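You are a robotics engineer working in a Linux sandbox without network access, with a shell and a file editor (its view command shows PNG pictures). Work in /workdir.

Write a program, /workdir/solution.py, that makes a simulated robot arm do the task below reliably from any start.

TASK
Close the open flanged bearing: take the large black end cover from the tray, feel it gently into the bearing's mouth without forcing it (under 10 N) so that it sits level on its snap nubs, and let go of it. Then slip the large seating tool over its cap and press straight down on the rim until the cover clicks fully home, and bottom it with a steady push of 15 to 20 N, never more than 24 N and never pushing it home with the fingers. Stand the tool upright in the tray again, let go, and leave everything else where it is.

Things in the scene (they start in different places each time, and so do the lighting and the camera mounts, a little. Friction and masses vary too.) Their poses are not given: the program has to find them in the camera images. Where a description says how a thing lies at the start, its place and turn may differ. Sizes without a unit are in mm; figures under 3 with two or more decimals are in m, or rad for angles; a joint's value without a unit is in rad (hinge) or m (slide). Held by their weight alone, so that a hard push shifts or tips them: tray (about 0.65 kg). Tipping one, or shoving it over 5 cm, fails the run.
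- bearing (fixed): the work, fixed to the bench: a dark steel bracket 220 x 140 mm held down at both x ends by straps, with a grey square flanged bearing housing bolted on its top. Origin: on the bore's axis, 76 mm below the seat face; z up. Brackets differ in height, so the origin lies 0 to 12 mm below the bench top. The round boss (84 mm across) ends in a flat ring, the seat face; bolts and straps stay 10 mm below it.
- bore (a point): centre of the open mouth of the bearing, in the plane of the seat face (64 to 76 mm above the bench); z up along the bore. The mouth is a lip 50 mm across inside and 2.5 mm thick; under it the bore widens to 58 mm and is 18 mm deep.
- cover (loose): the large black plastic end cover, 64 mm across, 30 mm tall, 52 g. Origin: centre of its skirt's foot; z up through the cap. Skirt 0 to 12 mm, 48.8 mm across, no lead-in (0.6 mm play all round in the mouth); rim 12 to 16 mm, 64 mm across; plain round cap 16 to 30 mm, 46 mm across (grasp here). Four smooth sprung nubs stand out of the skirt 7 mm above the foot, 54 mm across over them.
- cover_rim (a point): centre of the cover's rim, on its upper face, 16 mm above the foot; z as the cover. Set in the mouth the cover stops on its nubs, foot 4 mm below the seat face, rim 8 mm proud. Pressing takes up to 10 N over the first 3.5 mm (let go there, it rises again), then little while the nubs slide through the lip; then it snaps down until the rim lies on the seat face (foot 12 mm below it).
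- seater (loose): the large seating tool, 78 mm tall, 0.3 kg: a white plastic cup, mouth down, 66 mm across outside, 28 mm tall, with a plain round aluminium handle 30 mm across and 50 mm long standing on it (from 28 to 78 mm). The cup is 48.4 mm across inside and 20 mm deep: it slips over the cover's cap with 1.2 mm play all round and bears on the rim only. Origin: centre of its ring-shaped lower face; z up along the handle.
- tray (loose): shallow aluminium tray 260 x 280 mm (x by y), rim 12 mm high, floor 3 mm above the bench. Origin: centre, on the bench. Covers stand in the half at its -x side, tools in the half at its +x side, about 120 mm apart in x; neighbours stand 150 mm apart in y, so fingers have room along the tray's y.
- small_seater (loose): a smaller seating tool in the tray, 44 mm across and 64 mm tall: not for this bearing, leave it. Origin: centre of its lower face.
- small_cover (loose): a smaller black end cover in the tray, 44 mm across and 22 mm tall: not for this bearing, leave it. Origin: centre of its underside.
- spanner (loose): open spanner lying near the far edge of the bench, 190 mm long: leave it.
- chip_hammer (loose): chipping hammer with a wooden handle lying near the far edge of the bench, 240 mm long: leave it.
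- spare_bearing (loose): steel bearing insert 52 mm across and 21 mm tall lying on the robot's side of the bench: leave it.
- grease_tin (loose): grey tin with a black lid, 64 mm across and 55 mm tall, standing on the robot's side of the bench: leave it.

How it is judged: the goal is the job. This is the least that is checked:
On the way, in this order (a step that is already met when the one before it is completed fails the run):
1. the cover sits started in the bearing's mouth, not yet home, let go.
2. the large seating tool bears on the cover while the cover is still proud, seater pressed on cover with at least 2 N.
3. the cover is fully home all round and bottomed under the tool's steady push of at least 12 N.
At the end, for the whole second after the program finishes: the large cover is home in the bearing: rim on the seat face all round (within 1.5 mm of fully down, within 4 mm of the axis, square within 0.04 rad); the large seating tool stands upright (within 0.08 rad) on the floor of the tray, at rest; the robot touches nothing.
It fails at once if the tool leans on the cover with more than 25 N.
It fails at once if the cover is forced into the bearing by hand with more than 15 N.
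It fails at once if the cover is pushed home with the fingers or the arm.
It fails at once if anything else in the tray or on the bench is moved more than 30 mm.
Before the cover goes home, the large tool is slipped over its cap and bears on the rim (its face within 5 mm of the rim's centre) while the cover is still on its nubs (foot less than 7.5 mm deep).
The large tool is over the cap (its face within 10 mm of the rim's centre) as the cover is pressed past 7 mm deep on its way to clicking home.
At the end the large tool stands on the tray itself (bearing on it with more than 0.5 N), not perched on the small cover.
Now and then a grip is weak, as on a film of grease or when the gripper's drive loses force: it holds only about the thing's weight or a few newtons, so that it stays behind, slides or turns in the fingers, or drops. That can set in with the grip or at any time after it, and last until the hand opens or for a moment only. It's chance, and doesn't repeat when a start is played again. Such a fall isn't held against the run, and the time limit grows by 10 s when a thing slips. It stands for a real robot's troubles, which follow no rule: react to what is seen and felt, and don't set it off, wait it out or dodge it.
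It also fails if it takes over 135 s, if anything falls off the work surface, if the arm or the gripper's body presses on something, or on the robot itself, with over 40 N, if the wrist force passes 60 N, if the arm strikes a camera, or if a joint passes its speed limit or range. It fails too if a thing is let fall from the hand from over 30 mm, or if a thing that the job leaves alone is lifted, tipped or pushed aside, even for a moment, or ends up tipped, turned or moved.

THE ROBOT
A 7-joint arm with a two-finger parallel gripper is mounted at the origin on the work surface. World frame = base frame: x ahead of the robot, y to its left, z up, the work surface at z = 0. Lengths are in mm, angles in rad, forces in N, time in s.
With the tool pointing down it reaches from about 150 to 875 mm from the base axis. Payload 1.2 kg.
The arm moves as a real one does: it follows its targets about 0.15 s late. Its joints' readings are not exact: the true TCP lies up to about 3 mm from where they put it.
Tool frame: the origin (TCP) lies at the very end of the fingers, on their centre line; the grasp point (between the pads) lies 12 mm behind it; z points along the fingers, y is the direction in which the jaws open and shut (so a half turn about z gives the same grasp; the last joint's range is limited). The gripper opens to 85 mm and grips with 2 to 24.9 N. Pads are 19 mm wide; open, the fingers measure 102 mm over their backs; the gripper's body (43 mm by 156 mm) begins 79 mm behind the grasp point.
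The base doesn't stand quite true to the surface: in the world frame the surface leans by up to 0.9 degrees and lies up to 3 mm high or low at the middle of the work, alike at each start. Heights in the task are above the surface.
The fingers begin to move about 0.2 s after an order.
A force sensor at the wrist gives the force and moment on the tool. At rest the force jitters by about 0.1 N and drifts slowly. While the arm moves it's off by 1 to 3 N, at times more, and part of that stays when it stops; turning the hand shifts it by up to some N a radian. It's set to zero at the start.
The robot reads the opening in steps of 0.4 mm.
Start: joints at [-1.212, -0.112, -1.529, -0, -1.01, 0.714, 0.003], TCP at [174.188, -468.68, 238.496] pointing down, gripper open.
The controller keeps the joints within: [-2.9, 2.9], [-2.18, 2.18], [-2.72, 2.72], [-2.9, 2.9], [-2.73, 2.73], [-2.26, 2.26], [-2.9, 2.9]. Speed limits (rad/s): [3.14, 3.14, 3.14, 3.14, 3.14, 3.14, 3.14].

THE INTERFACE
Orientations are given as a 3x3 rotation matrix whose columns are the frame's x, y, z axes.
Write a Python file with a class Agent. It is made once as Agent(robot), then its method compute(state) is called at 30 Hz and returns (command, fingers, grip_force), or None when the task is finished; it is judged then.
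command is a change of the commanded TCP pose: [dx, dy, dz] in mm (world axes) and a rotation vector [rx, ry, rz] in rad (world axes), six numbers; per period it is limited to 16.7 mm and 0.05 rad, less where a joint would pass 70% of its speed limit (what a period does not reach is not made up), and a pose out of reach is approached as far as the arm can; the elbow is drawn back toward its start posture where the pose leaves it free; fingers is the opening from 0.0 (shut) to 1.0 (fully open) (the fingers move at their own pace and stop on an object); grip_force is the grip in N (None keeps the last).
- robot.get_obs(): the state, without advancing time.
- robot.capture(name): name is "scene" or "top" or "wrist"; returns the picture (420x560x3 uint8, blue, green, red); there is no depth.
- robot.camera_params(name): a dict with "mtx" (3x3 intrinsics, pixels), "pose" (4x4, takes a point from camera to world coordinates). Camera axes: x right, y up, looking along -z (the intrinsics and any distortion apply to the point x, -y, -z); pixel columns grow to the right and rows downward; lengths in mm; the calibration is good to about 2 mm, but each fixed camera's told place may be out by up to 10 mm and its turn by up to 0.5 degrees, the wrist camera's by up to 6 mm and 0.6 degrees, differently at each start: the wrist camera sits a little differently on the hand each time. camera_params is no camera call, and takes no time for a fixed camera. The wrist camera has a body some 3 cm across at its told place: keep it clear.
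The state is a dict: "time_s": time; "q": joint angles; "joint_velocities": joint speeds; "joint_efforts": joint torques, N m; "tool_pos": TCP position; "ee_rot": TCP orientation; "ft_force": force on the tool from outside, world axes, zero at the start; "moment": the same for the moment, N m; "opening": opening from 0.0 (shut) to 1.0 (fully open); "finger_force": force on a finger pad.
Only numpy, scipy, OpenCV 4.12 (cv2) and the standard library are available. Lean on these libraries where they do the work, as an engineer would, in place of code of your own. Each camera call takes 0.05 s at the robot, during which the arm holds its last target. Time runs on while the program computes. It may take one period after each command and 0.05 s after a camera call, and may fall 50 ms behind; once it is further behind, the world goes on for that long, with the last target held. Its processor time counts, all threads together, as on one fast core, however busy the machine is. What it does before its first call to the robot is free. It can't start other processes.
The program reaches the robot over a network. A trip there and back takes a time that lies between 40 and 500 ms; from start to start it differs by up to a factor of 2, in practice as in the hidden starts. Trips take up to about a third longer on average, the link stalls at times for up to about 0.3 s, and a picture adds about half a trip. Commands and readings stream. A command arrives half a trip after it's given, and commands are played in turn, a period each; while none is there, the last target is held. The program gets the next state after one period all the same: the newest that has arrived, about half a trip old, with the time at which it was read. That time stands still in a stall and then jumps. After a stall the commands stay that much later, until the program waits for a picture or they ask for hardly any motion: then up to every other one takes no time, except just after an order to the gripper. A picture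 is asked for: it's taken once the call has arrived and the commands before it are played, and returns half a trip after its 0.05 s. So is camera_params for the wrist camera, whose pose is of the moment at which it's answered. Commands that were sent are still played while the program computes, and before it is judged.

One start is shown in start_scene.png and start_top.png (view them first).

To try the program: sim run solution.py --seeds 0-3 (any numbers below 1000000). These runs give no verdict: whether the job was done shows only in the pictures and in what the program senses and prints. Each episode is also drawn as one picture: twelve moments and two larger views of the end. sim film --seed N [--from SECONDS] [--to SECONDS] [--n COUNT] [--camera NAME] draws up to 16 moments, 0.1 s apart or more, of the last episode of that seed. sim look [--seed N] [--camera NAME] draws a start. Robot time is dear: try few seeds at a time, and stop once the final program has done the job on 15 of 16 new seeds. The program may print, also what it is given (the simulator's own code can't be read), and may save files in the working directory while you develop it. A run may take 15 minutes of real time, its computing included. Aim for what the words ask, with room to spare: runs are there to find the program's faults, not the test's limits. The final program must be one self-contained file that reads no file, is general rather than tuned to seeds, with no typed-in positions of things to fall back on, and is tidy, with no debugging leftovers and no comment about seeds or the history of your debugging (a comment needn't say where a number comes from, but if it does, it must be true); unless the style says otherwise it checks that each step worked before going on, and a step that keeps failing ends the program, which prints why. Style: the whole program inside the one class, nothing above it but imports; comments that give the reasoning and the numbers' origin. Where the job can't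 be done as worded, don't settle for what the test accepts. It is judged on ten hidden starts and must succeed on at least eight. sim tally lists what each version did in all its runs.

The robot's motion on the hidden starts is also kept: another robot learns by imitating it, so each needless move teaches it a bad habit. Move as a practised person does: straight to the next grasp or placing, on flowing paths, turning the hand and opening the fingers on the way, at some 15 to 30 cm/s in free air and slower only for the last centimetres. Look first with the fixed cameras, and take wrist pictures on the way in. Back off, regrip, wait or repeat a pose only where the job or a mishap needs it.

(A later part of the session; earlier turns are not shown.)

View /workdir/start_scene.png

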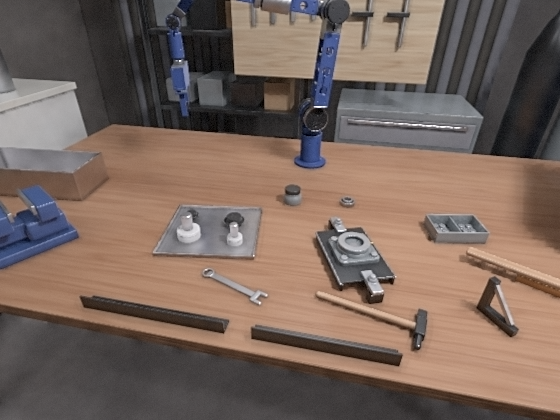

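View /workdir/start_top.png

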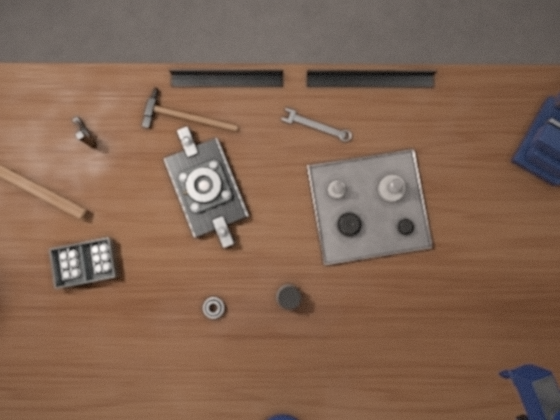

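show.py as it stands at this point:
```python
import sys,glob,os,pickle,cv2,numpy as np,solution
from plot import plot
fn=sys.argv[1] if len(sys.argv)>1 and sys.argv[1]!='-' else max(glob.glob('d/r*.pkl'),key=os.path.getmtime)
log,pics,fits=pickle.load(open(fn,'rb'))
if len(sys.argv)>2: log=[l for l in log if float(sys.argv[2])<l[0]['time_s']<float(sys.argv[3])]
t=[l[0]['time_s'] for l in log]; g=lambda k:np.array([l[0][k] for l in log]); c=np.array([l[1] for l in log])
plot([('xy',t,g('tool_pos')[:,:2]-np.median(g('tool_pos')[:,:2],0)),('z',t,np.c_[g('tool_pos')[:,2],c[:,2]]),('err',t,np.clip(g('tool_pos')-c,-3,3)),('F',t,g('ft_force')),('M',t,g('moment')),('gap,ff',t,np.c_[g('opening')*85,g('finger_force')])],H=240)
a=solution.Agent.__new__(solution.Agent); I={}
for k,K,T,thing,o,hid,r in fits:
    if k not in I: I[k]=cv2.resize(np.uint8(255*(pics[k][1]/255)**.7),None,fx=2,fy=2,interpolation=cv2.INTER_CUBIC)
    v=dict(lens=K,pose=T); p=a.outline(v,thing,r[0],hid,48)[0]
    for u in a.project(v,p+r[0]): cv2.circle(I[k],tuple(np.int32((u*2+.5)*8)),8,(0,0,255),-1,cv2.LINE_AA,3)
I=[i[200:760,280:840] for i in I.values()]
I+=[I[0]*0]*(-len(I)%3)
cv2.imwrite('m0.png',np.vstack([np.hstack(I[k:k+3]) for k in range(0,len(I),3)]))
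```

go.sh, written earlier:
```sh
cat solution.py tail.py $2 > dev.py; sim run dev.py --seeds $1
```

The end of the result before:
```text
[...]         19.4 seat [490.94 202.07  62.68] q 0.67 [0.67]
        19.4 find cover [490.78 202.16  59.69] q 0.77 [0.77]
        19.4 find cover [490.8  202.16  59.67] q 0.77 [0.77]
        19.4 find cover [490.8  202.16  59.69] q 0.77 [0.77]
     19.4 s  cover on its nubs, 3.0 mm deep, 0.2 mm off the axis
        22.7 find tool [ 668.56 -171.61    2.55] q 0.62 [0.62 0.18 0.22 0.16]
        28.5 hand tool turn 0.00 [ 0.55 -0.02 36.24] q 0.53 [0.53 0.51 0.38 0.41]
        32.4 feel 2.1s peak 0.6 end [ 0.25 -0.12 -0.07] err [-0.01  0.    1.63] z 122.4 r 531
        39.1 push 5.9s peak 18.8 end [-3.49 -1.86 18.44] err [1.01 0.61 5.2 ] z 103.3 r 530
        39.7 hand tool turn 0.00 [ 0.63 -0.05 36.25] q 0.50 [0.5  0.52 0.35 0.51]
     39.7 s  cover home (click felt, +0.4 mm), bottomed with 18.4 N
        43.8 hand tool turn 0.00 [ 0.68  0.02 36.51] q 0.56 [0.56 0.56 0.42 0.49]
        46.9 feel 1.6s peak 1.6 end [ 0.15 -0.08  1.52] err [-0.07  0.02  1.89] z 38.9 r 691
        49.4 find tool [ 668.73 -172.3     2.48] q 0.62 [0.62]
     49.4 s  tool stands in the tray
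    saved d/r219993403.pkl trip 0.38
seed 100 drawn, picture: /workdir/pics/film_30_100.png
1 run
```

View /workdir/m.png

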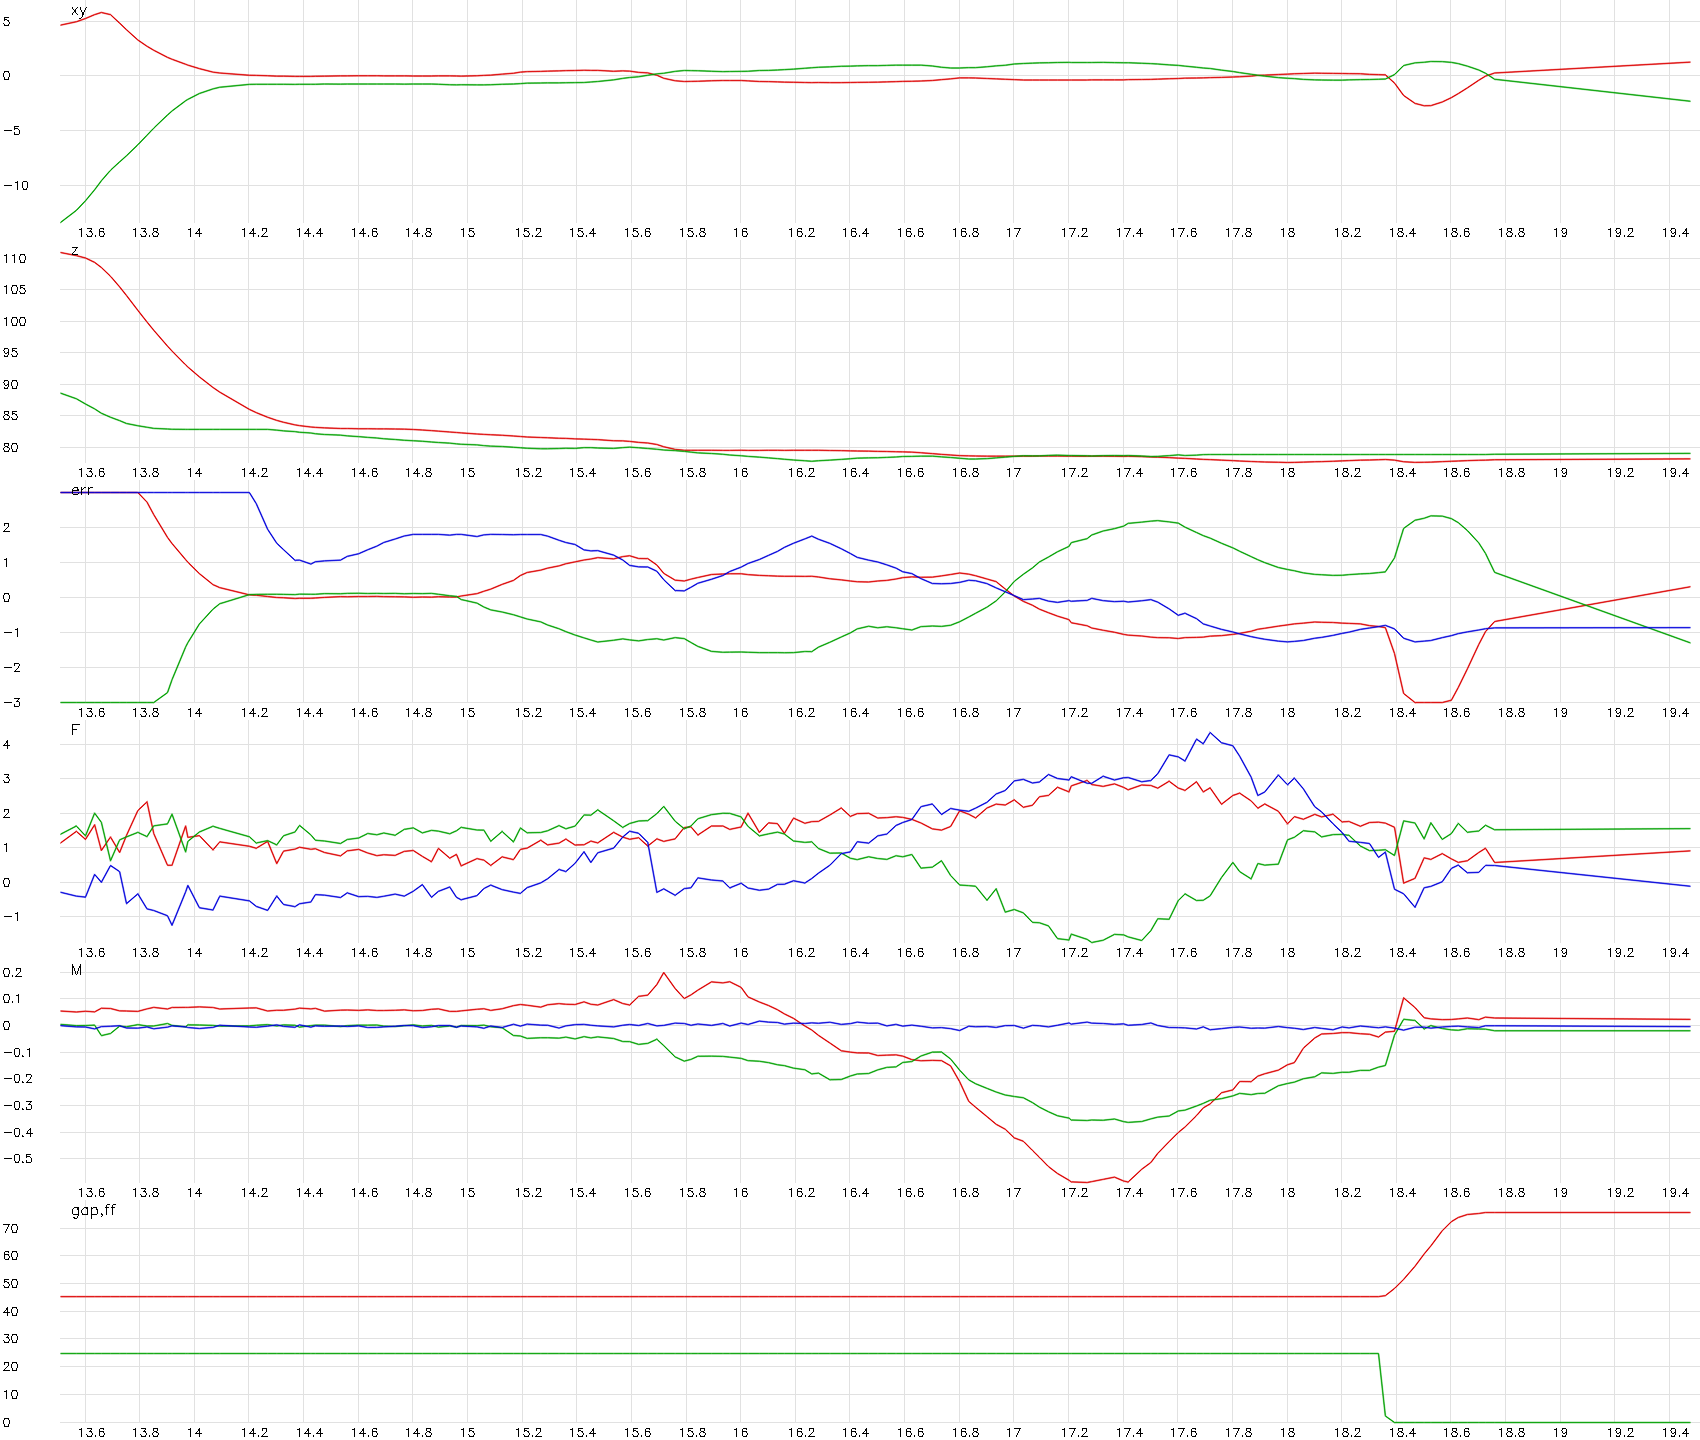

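```bash
cd /workdir && sim run solution.py --seeds 200-205
```

```text
seed 200: ran (45.76 s, 2.81 s of it while the program computed)
  peaks (forces smoothed over 0.04 s; joint_speed as a share of its limit): {'wrist_N': 8.66, 'joint_speed': 0.33}
  printed:
     20.3 s  mishap: the cover does not sit on its nubs (1.4 mm off, 1.1 mm deep)
     29.6 s  mishap: the fingers missed the cover
     31.5 s  mishap: the cover is not where it was expected
     39.3 s  mishap: the fingers missed the cover
     44.0 s  mishap: the fingers missed the cover
     44.0 s  stopped: start_cover went wrong five times
seed 201: ran (48.73 s, 1.18 s of it while the program computed)
  peaks (forces smoothed over 0.04 s; joint_speed as a share of its limit): {'wrist_N': 17.21, 'joint_speed': 0.17}
  printed:
     18.8 s  cover on its nubs, 2.7 mm deep, 0.6 mm off the axis
     37.8 s  cover home (click felt, +1.4 mm), bottomed with 18.9 N
     47.2 s  tool stands in the tray
seed 202: ran (49.59 s, 1.32 s of it while the program computed)
  peaks (forces smoothed over 0.04 s; joint_speed as a share of its limit): {'wrist_N': 16.4, 'joint_speed': 0.18}
  printed:
     18.4 s  cover on its nubs, 4.4 mm deep, 0.7 mm off the axis
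     38.7 s  cover home (click felt, +0.3 mm), bottomed with 18.4 N
     48.1 s  tool stands in the tray
seed 203: ran (56.71 s, 1.16 s of it while the program computed)
  peaks (forces smoothed over 0.04 s; joint_speed as a share of its limit): {'wrist_N': 14.28, 'joint_speed': 0.16}
  printed:
     18.4 s  cover on its nubs, 3.5 mm deep, 0.5 mm off the axis
     41.8 s  cover home (click felt, -2.0 mm), bottomed with 17.6 N
     41.8 s  the grip gave way under the push: gripping anew
     55.2 s  tool stands in the tray
seed 204: ran (49.43 s, 1.07 s of it while the program computed)
  peaks (forces smoothed over 0.04 s; joint_speed as a share of its limit): {'wrist_N': 14.43, 'joint_speed': 0.17}
  printed:
     10.2 s  mishap: the grip on the cover was weak, so it was set back
     20.3 s  cover on its nubs, 3.0 mm deep, 0.6 mm off the axis
     38.8 s  cover home (click felt, +1.3 mm), bottomed with 17.4 N
     48.0 s  tool stands in the tray
seed 205: ran (47.83 s, 0.96 s of it while the program computed)
  peaks (forces smoothed over 0.04 s; joint_speed as a share of its limit): {'wrist_N': 16.55, 'joint_speed': 0.18}
  printed:
      9.5 s  mishap: the grip on the cover was weak, so it was set back
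     18.4 s  cover on its nubs, 3.8 mm deep, 0.7 mm off the axis
     37.4 s  cover home (click felt, +0.2 mm), bottomed with 18.5 N
     46.4 s  tool stands in the tray
seed 200 drawn, picture: /workdir/pics/film_36_200.png
seed 201 drawn, picture: /workdir/pics/film_36_201.png
seed 202 drawn, picture: /workdir/pics/film_36_202.png
seed 203 drawn, picture: /workdir/pics/film_36_203.png
seed 204 drawn, picture: /workdir/pics/film_36_204.png
seed 205 drawn, picture: /workdir/pics/film_36_205.png
6 run
```

View /workdir/pics/film_36_200.png

```bash
cd /workdir && sim film --seed 200 --from 12 --to 34 --n 16 --camera wrist
```

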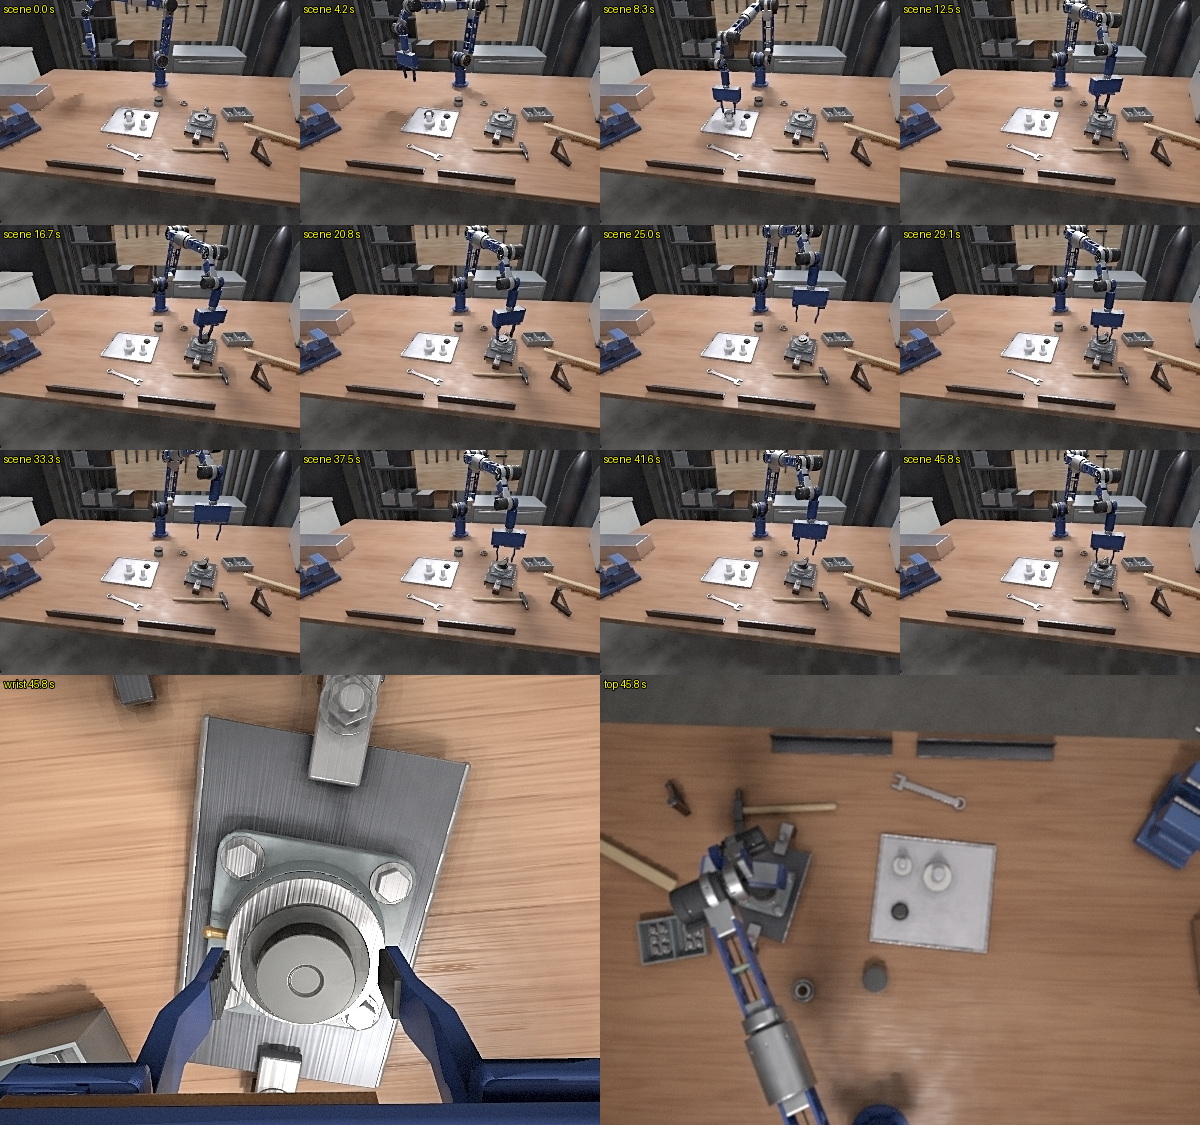

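```text
picture: /workdir/pics/part_2_200.png
```

View /workdir/pics/part_2_200.png

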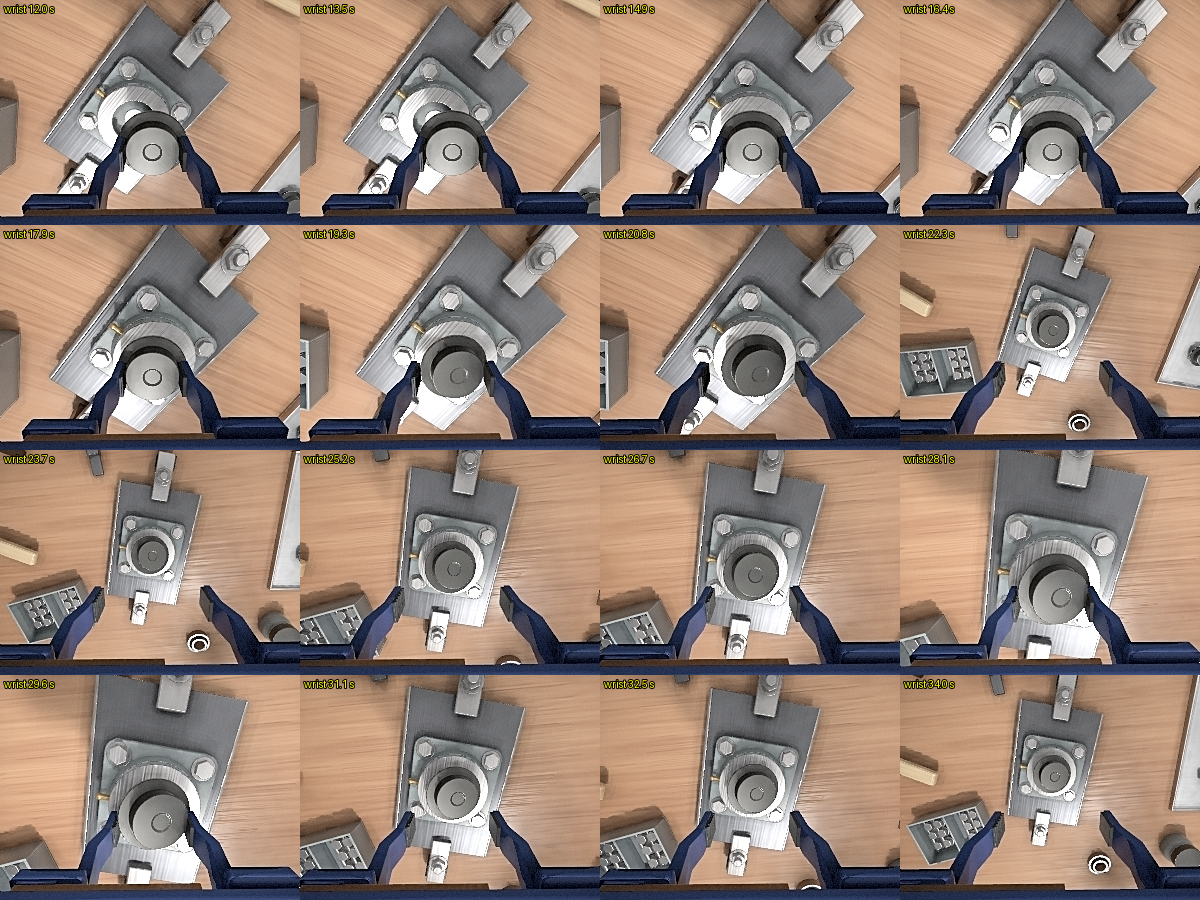

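```bash
cd /workdir && sim film --seed 200 --from 17.5 --to 21 --n 4 --camera wrist; cp pics/part_3_200.png fail200.png; sh go.sh 200 && python3 show.py - 12 22
```

View /workdir/m.png

View /workdir/m0.png

View /workdir/fail200.png

```text
picture: /workdir/pics/part_3_200.png
seed 200: ran (21.91 s, 0.41 s of it while the program computed)
  peaks (forces smoothed over 0.04 s; joint_speed as a share of its limit): {'wrist_N': 5.57, 'joint_speed': 0.18}
  printed:
         6.3 find cover [ 517.74 -140.59    2.62] q 0.89 [0.89 0.08 0.17 0.12]
        12.7 hand cover turn -0.06 [ 0.46 -0.01 22.15] q 0.73 [0.5  0.72 0.57 0.73]
        12.7 seat [563.09 288.67  59.22] q 0.88 [0.88]
        18.6 ease 5.8s peak 6.2 end [-0.05 -0.91  2.41] err [-0.15  0.97 -1.11] z 79.4 r 634
             felt [ 0.02 -0.79 -1.92] onward [-0.44  0.9   0.  ]
        20.3 seat [564.15 286.2   59.24] q 0.74 [0.74]
        20.3 find cover [563.68 285.32  51.08] q 0.60 [0.6]
        20.3 find cover [563.73 285.37  51.24] q 0.60 [0.6]
        20.3 find cover [563.71 285.34  51.18] q 0.60 [0.6]
     20.3 s  stopped: the cover has gone home without the tool
    saved d/r220607923.pkl trip 0.41
seed 200 drawn, picture: /workdir/pics/film_37_200.png
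1 run
```

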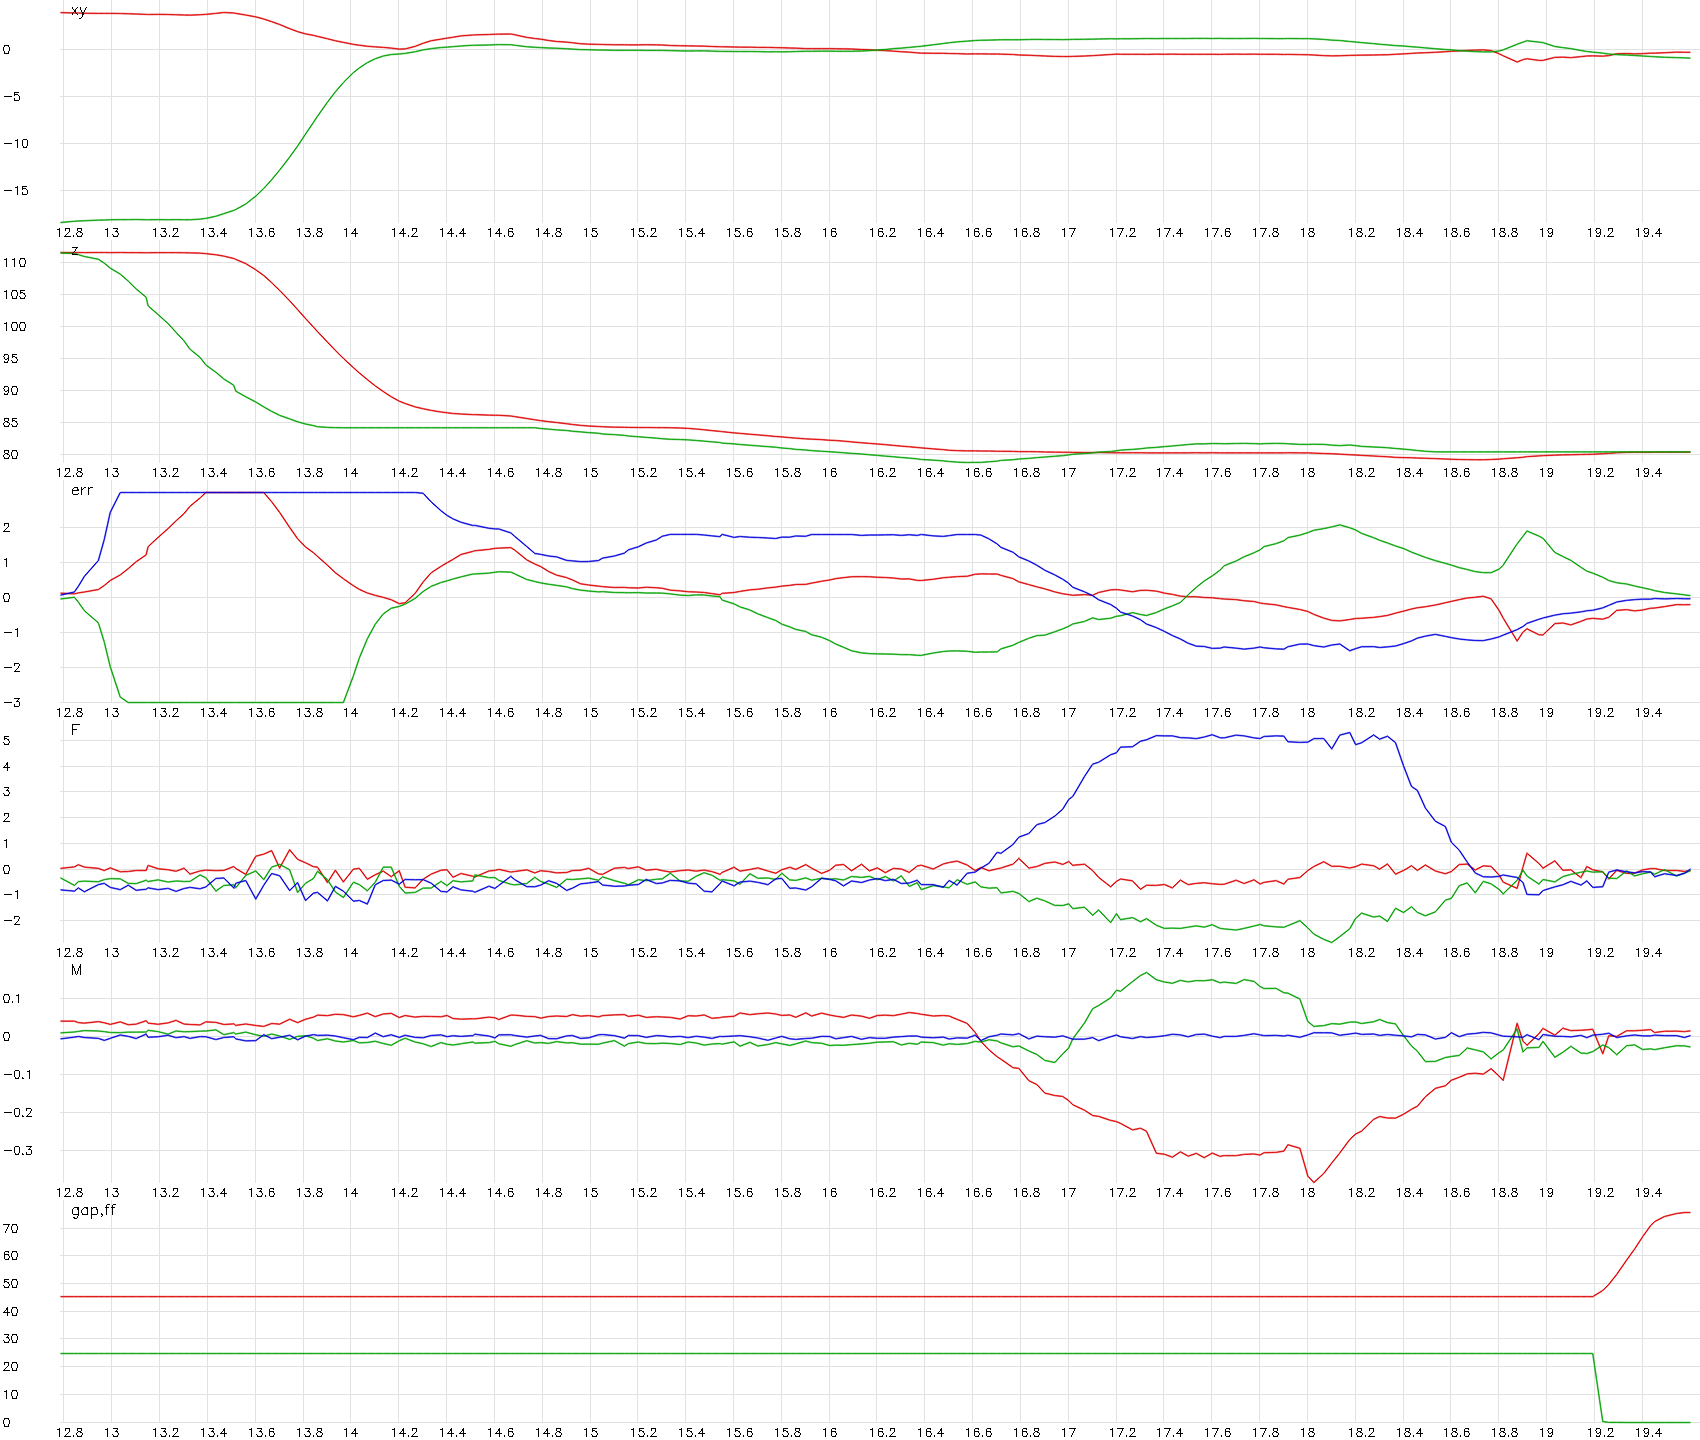

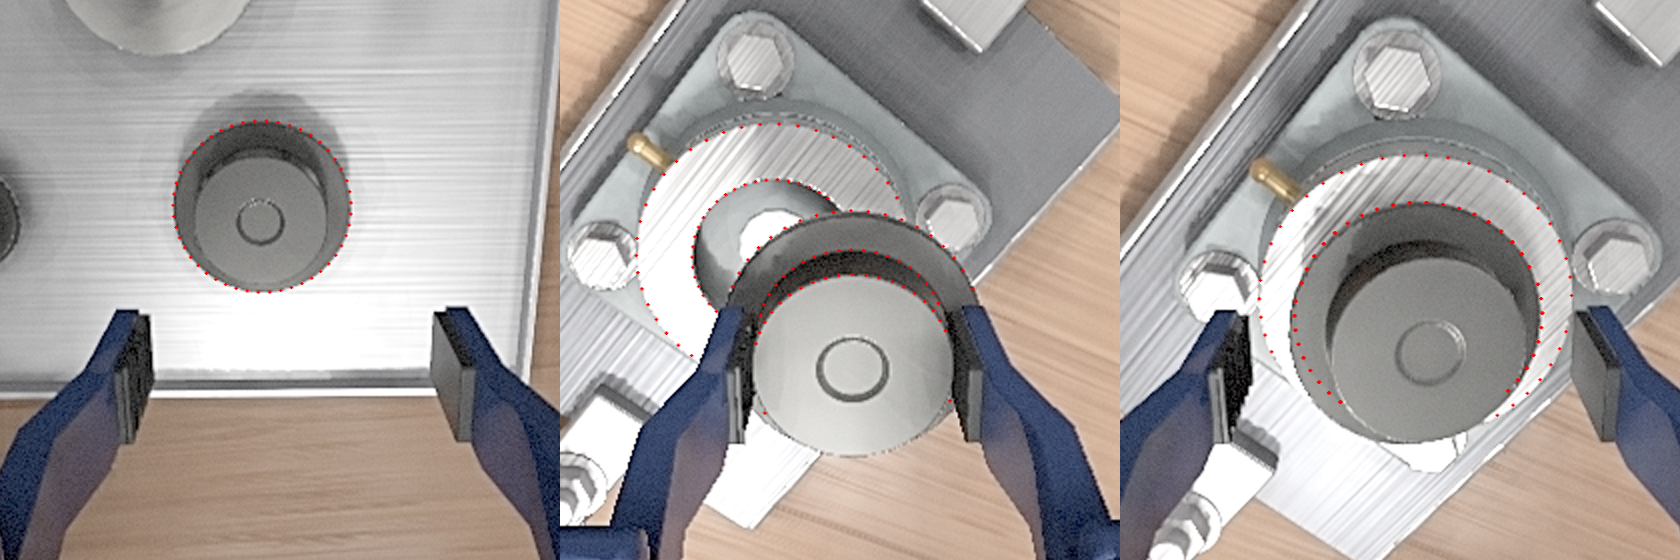

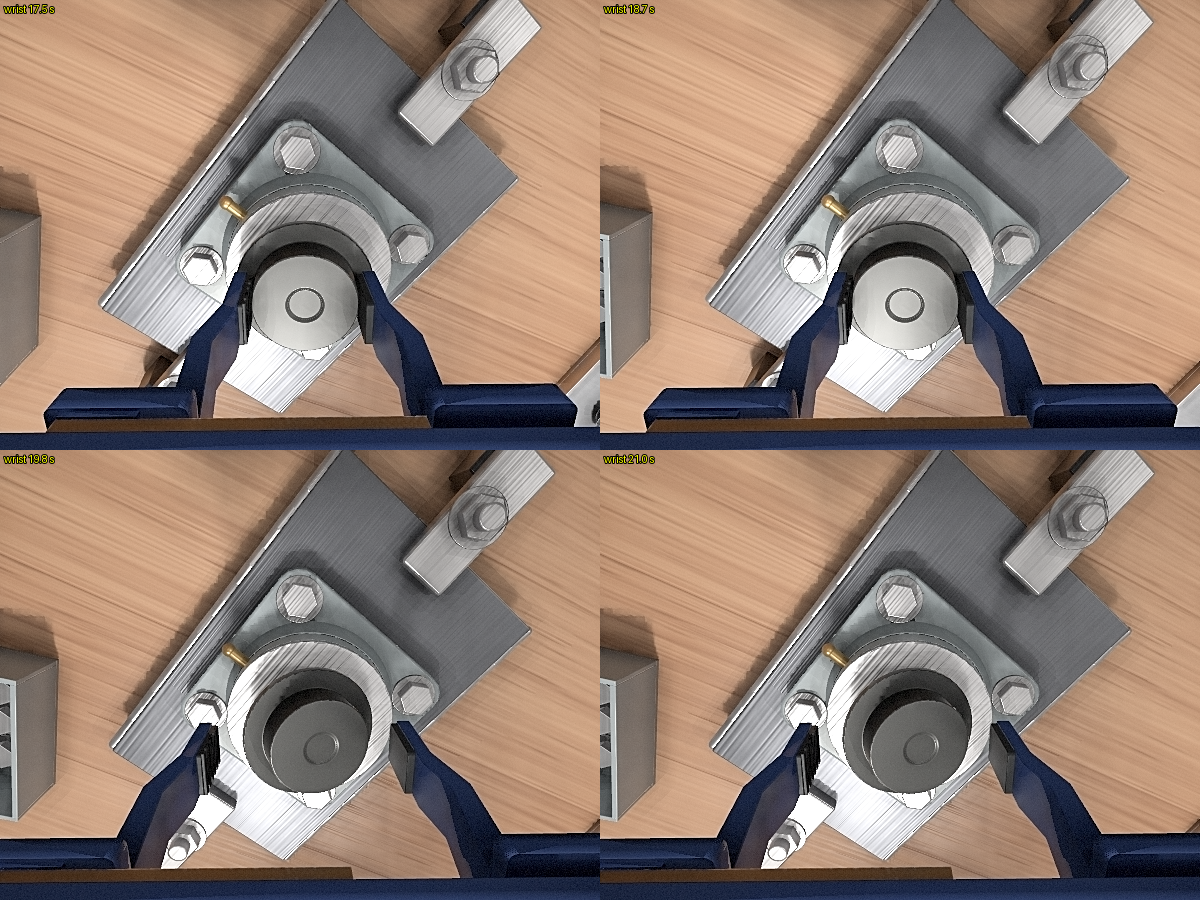

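```bash
cd /workdir && ls d/*.pkl | wc -l; ls *.py; cat > off1.py <<'E'
import glob,os,pickle,cv2,numpy as np,solution
from scipy.spatial.transform import Rotation
np.set_printoptions(precision=2,suppress=True,linewidth=200)
A=solution.Agent
for fn in sorted(glob.glob('d/r*.pkl'),key=os.path.getmtime):
    try: log,pics,fits=pickle.load(open(fn,'rb'))
    except Exception as e: continue
    out=[]
    for k,K,T,thing,o,hid,r in fits:
        st=pics[k][2]
        out.append('%d:%s g%.0f'%(k,thing.get('name','seat')[0],st['opening']*85))
    print(fn,len(pics),' '.join(out))
E
python3 off1.py
```

```text
45
ba.py
ba2.py
dev.py
ed.py
f1.py
f2.py
f3.py
f4.py
fing.py
lab.py
off.py
off2.py
offtop.py
plot.py
probe.py
r2.py
r3.py
r4.py
r5.py
r6.py
r7.py
rings.py
show.py
solution.py
tail.py
topdev.py
d/r215916827.pkl 6 2:c g66 3:c g46 3:b g46 4:t g50 5:t g30
d/r216345517.pkl 9 2:c g66 3:c g45 3:b g45 4:c g66 4:b g66 5:t g50 6:t g30 7:t g30 8:t g30
d/r216755861.pkl 10 2:c g66 3:c g45 3:s g45 4:c g66 4:s g66 5:t g50 6:t g30 7:t g30 8:t g30 9:t g50
d/r216796989.pkl 12 2:c g66 3:c g45 3:s g45 4:c g66 4:s g66 5:t g50 6:t g30 7:s g30 8:t g30 9:t g30 10:t g30 11:t g50
d/r216829113.pkl 14 2:c g66 3:c g45 3:s g45 4:c g66 4:s g66 5:c g85 6:c g66 7:c g45 7:s g45 8:c g66 8:s g66 9:t g50 10:t g30 11:t g30 12:t g30 13:t g50
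d/r216847208.pkl 14 2:c g66 3:c g45 3:s g45 4:c g66 4:s g66 5:t g50 6:t g50 7:t g85 8:t g50 9:t g30 10:t g30 11:t g30 12:t g30 13:t g50
d/r217306482.pkl 10 2:c g66 3:c g45 3:s g45 4:s g76 4:c g76 4:c g76 4:c g76 5:t g50 6:t g30 7:t g30 8:t g30 9:t g50
d/r217309237.pkl 10 2:c g66 3:c g46 3:s g46 4:s g76 4:c g76 4:c g76 4:c g76 5:t g50 6:t g30 7:t g30 8:t g30 9:t g50
d/r217339037.pkl 11 2:c g66 3:c g66 4:c g45 4:s g45 5:s g76 5:c g76 5:c g76 5:c g76 6:t g50 7:t g30 8:t g30 9:t g30 10:t g50
d/r217339434.pkl 11 2:c g66 3:c g66 4:c g45 4:s g45 5:s g76 5:c g76 5:c g76 5:c g76 6:t g50 7:t g30 8:t g30 9:t g30 10:t g50
d/r217591075.pkl 10 2:c g66 3:c g45 3:s g45 4:s g76 4:c g76 4:c g76 4:c g76 5:t g50 6:t g30 7:t g30 8:t g30 9:t g50
d/r217596990.pkl 10 2:c g66 3:c g45 3:s g45 4:s g76 4:c g76 4:c g76 4:c g76 5:t g50 6:t g30 7:t g30 8:t g30 9:t g50
d/r217597348.pkl 10 2:c g66 3:c g45 3:s g45 4:s g76 4:c g76 4:c g76 4:c g76 5:t g50 6:t g30 7:t g30 8:t g30 9:t g50
d/r217676673.pkl 18 2:c g66 3:c g45 3:s g45 4:s g76 4:c g76 4:c g76 4:c g76 5:t g50 6:t g30 7:t g30 8:t g30 9:t g50 10:t g85 11:t g50 12:t g30 13:t g50 14:t g85 15:t g50 16:t g30 17:t g50
d/r217733604.pkl 10 2:c g66 3:c g45 3:s g45 4:s g76 4:c g76 4:c g76 4:c g76 5:t g50 6:t g30 7:t g30 8:t g30 9:t g50
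d/r217739282.pkl 10 2:c g66 3:c g45 3:s g45 4:s g76 4:c g76 4:c g76 4:c g76 5:t g50 6:t g30 7:t g30 8:t g30 9:t g50
d/r218300962.pkl 18 2:c g66 3:c g85 3:c g85 3:c g85 3:c g85 3:c g85 3:c g85 3:c g85 3:c g85 4:c g66 5:c g45 5:s g45 6:s g76 6:c g76 6:c g76 6:c g76 7:t g50 8:t g30 9:t g30 10:t g50 11:t g30 12:t g30 13:t g50 14:t g30 15:t g30 16:t g30 17:t g50
d/r218514801.pkl 11 2:c g66 3:c g45 3:s g45 4:s g76 4:c g76 4:c g76 4:c g76 5:t g50 6:t g30 7:s g30 8:t g30 9:t g30 10:t g85
d/r218793185.pkl 10 2:c g66 3:c g45 3:s g45 4:s g76 4:c g76 4:c g76 4:c g76 5:t g50 6:t g30 7:t g30 8:t g30 9:t g50
d/r219077924.pkl 10 2:c g66 3:c g45 3:s g45 4:s g76 4:c g76 4:c g76 4:c g76 5:t g50 6:t g30 7:t g30 8:t g30 9:t g50
d/r219641098.pkl 10 2:c g66 3:c g45 3:s g45 4:s g76 4:c g76 4:c g76 4:c g76 5:t g50 6:t g30 7:t g30 8:t g30 9:t g50
d/r219843343.pkl 10 2:c g66 3:c g46 3:s g46 4:s g76 4:c g76 4:c g76 4:c g76 5:t g50 6:t g30 7:t g30 8:t g30 9:t g50
d/r219993403.pkl 10 2:c g66 3:c g45 3:s g45 4:s g76 4:c g76 4:c g76 4:c g76 5:t g50 6:t g30 7:t g30 8:t g30 9:t g50
d/r220607923.pkl 5 2:c g66 3:c g45 3:s g45 4:s g76 4:c g76 4:c g76 4:c g76
```

```bash
cd /workdir && cat off.py | head -40; cat > off3.py <<'E'
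import glob,os,pickle,cv2,numpy as np,solution,sys
from scipy.spatial.transform import Rotation
np.set_printoptions(precision=2,suppress=True,linewidth=200)
A=solution.Agent
def runs():
    for fn in sorted(glob.glob('d/r*.pkl'),key=os.path.getmtime):
        try: log,pics,fits=pickle.load(open(fn,'rb'))
        except Exception as e: continue
        a=A.__new__(A)
        k,K,T=fits[0][:3]; a.state=pics[k][2]; a.lens=K; a.mount=np.linalg.inv(a.hand_pose())@T
        yield fn,a,log,pics,fits
def view(a,pics,k):
    a.state=pics[k][2]; return a.make_view(pics[k][1].mean(axis=2),a.lens,a.hand_pose()@a.mount)
def draw(a,pic,v,pts,z=3,box=(130,380,160,400)):
    I=cv2.resize(np.uint8(255*(pic/255)**.7),None,fx=z,fy=z,interpolation=cv2.INTER_CUBIC)
    for P,c in pts:
        for u in a.project(v,P): cv2.circle(I,tuple(np.int32((u*z+(z-1)/2)*8)),10,c,-1,cv2.LINE_AA,3)
    return I[box[0]*z:box[1]*z,box[2]*z:box[3]*z]
if __name__=='__main__':
  ims=[]
  for fn,a,log,pics,fits in runs():
    for k in range(len(pics)):
        if pics[k][0]=='wrist' and 44<pics[k][2]['opening']*85<47:
            v=view(a,pics,k); thing=dict(A.COVER,rings=A.COVER['rings']+A.COVER['close'])
            hand=a.pose(a.pointing_down(0).as_matrix(),np.zeros(3)); t=dict(v,pose=hand@a.mount); F=a.fingers(hand)
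            o,_=a.search(t,thing,np.array([(x,0,-19) for x in np.arange(-12,12.1,.75)]),F)
            r0=a.refine(t,thing,o,F,(10,.1,.4,.001,.005))
            r1=a.refine(t,thing,r0[0],F,(10,.1,10,.001,.02))
            r2=a.refine(t,thing,r0[0],F,(10,10,10,.001,.001))
            print(fn[-13:],k,'held',r0[0],'%.2f'%r0[2],'| free',r1[0],r1[1],'%.2f'%r1[2],'| y free',r2[0],'%.2f'%r2[2],'| mount',a.mount[:3,3])
            ims.append(draw(a,pics[k][1],t,[(a.outline(t,thing,r0[0],F,64)[0]+r0[0],(0,0,255))]))
  cv2.imwrite('m.png',np.hstack([ims[-2],ims[-1]]))
E
python3 off3.py
```

View /workdir/m.png

```text
import pickle,cv2,numpy as np,glob,time,importlib,solution
from ba import P,M,K
np.set_printoptions(precision=3,suppress=True,linewidth=200)
a=solution.Agent.__new__(solution.Agent)
cam=pickle.load(open(sorted(glob.glob('d/probe_*'))[0],'rb'))['top'][1]
out=[]
for s in range(24):
    img=cv2.imread(f'top/{s}.png'); t=time.process_time(); a.read_overhead(img,cam); dt=time.process_time()-t
    v=dict(lens=cam['mtx'],pose=cam['pose'])
    for p,r,c in((a.place['bearing'],42,(0,255,0)),(a.place['cover']+[0,0,15],32,(0,0,255)),(a.place['tool']+[0,0,25],33,(255,0,0))):
        cv2.circle(img,tuple(np.int32(a.project(v,p).round())),int(r/2.4)+3,c,1)
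    out.append(img[90:330,80:500])
print(dt)
cv2.imwrite('m.png',np.vstack([np.hstack(out[r*4:r*4+4]) for r in range(6)]))
a.lens=K; a.state=P[0][2]
for im in [P[0][1]]+[cv2.imread(f'top/w{s}.png') for s in (0,2,3,4,7,13)]:
    t=time.process_time(); m=a.calibrate_mount(im,M); print(m[:3,3],time.process_time()-t)
215916827.pkl 3 held [  0.24  -0.06 -18.91] 0.70 | free [ -0.04  -0.09 -18.5 ] [0.   0.01] 0.72 | y free [  0.12  -0.13 -18.34] 0.70 | mount [ -80.6     0.24 -151.09]
216345517.pkl 3 held [  1.53   0.01 -18.95] 0.66 | free [  1.56   0.   -20.55] [0.   0.02] 0.72 | y free [  1.41   0.1  -18.42] 0.65 | mount [ -80.55    0.29 -151.11]
216755861.pkl 3 held [  0.25   0.03 -19.  ] 0.62 | free [  0.23   0.05 -18.92] [ 0. -0.] 0.63 | y free [  0.16   0.15 -18.69] 0.63 | mount [ -77.56    1.78 -151.3 ]
216796989.pkl 3 held [ -0.14   0.04 -19.02] 0.69 | free [  0.11   0.06 -19.04] [ 0.   -0.01] 0.72 | y free [ -0.18   0.11 -19.08] 0.68 | mount [ -80.97    1.82 -151.27]
216829113.pkl 3 held [  0.06   0.04 -18.97] 0.53 | free [  0.28   0.07 -18.57] [-0.   -0.02] 0.59 | y free [ -0.05   0.2  -18.77] 0.54 | mount [ -81.57    7.05 -149.83]
216829113.pkl 7 held [  0.2    0.03 -18.98] 0.55 | free [  0.61   0.07 -19.02] [-0.   -0.02] 0.63 | y free [  0.68   0.28 -20.72] 0.55 | mount [ -81.57    7.05 -149.83]
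216847208.pkl 3 held [ -0.59  -0.04 -19.16] 0.58 | free [ -0.09  -0.06 -20.19] [ 0.   -0.01] 0.60 | y free [ -0.18  -0.12 -20.46] 0.60 | mount [ -79.51    6.67 -148.47]
217306482.pkl 3 held [ -0.74  -0.02 -19.13] 0.59 | free [ -0.25  -0.05 -20.03] [ 0.   -0.01] 0.62 | y free [ -0.33  -0.15 -20.32] 0.61 | mount [ -79.58    6.6  -148.44]
217309237.pkl 3 held [ -0.66  -0.   -18.99] 0.64 | free [ -0.54  -0.01 -19.  ] [ 0.   -0.01] 0.65 | y free [ -0.67   0.01 -19.06] 0.64 | mount [ -81.3     4.26 -153.69]
217339037.pkl 4 held [ -0.8    0.05 -18.91] 0.61 | free [ -0.95   0.11 -18.43] [-0. -0.] 0.62 | y free [ -1.05   0.26 -18.21] 0.63 | mount [ -83.18    4.78 -152.27]
217339434.pkl 4 held [  0.14   0.04 -18.97] 0.53 | free [  0.39   0.08 -18.75] [-0.   -0.02] 0.59 | y free [  0.03   0.22 -18.68] 0.54 | mount [ -81.63    7.14 -149.8 ]
217591075.pkl 3 held [  0.23   0.01 -19.08] 0.58 | free [  0.38   0.01 -20.36] [-0.    0.01] 0.63 | y free [  0.61   0.07 -20.31] 0.61 | mount [ -73.25    4.86 -153.18]
217596990.pkl 3 held [  0.23  -0.02 -19.06] 0.65 | free [  0.27  -0.03 -19.38] [0. 0.] 0.65 | y free [  0.34  -0.06 -19.31] 0.65 | mount [ -77.94    4.41 -149.25]
217597348.pkl 3 held [ -0.23   0.02 -18.94] 0.72 | free [ -0.4    0.05 -18.38] [-0. -0.] 0.72 | y free [ -0.44   0.08 -18.39] 0.72 | mount [ -83.      4.96 -153.67]
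217676673.pkl 3 held [ -0.47   0.01 -19.01] 0.58 | free [ -0.47   0.02 -19.04] [0. 0.] 0.58 | y free [ -0.79   0.18 -18.2 ] 0.58 | mount [ -75.34    7.85 -151.29]
217733604.pkl 3 held [ -0.17   0.01 -19.04] 0.68 | free [ -0.01   0.02 -19.07] [-0.   -0.01] 0.70 | y free [ -0.1    0.02 -19.38] 0.68 | mount [ -82.52    1.02 -150.57]
217739282.pkl 3 held [  0.76   0.   -18.91] 0.51 | free [  0.47  -0.02 -20.21] [0.   0.03] 0.60 | y free [  0.57   0.07 -18.33] 0.50 | mount [ -81.87    5.74 -156.37]
218300962.pkl 5 held [ -0.     0.02 -19.26] 0.69 | free [  0.6    0.06 -20.43] [-0.   -0.01] 0.77 | y free [  0.48   0.1  -20.87] 0.73 | mount [ -83.01    4.95 -153.69]
218514801.pkl 3 held [ -0.74   0.02 -19.24] 0.51 | free [  0.39   0.02 -21.05] [-0.   -0.02] 0.68 | y free [  0.67  -0.06 -23.75] 0.62 | mount [ -82.54    0.98 -150.57]
218793185.pkl 3 held [  0.78  -0.02 -19.01] 0.49 | free [  0.67  -0.04 -19.17] [0.   0.01] 0.50 | y free [  0.86  -0.18 -18.95] 0.51 | mount [ -78.41    0.25 -157.86]
219077924.pkl 3 held [  2.93   0.02 -19.19] 0.70 | free [  3.4    0.03 -20.5 ] [-0. -0.] 0.75 | y free [  3.34   0.03 -20.69] 0.74 | mount [ -74.      3.04 -148.6 ]
219641098.pkl 3 held [ -0.51  -0.   -18.91] 0.73 | free [ -0.71  -0.01 -18.51] [0. 0.] 0.73 | y free [ -0.67  -0.02 -18.41] 0.73 | mount [ -82.66    3.76 -150.81]
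219843343.pkl 3 held [ -0.58  -0.01 -18.9 ] 0.75 | free [ -0.76  -0.01 -18.46] [0. 0.] 0.76 | y free [ -0.73  -0.02 -18.43] 0.75 | mount [ -82.66    3.76 -150.82]
219993403.pkl 3 held [ -0.51  -0.   -18.96] 0.68 | free [ -0.6   -0.   -18.77] [0. 0.] 0.67 | y free [ -0.59  -0.01 -18.71] 0.67 | mount [ -82.64    3.8  -150.8 ]
220607923.pkl 3 held [  0.86   0.08 -18.95] 0.50 | free [  0.34   0.08 -18.48] [0.   0.02] 0.63 | y free [  0.81   0.3  -18.65] 0.54 | mount [ -76.67    2.48 -155.05]
```

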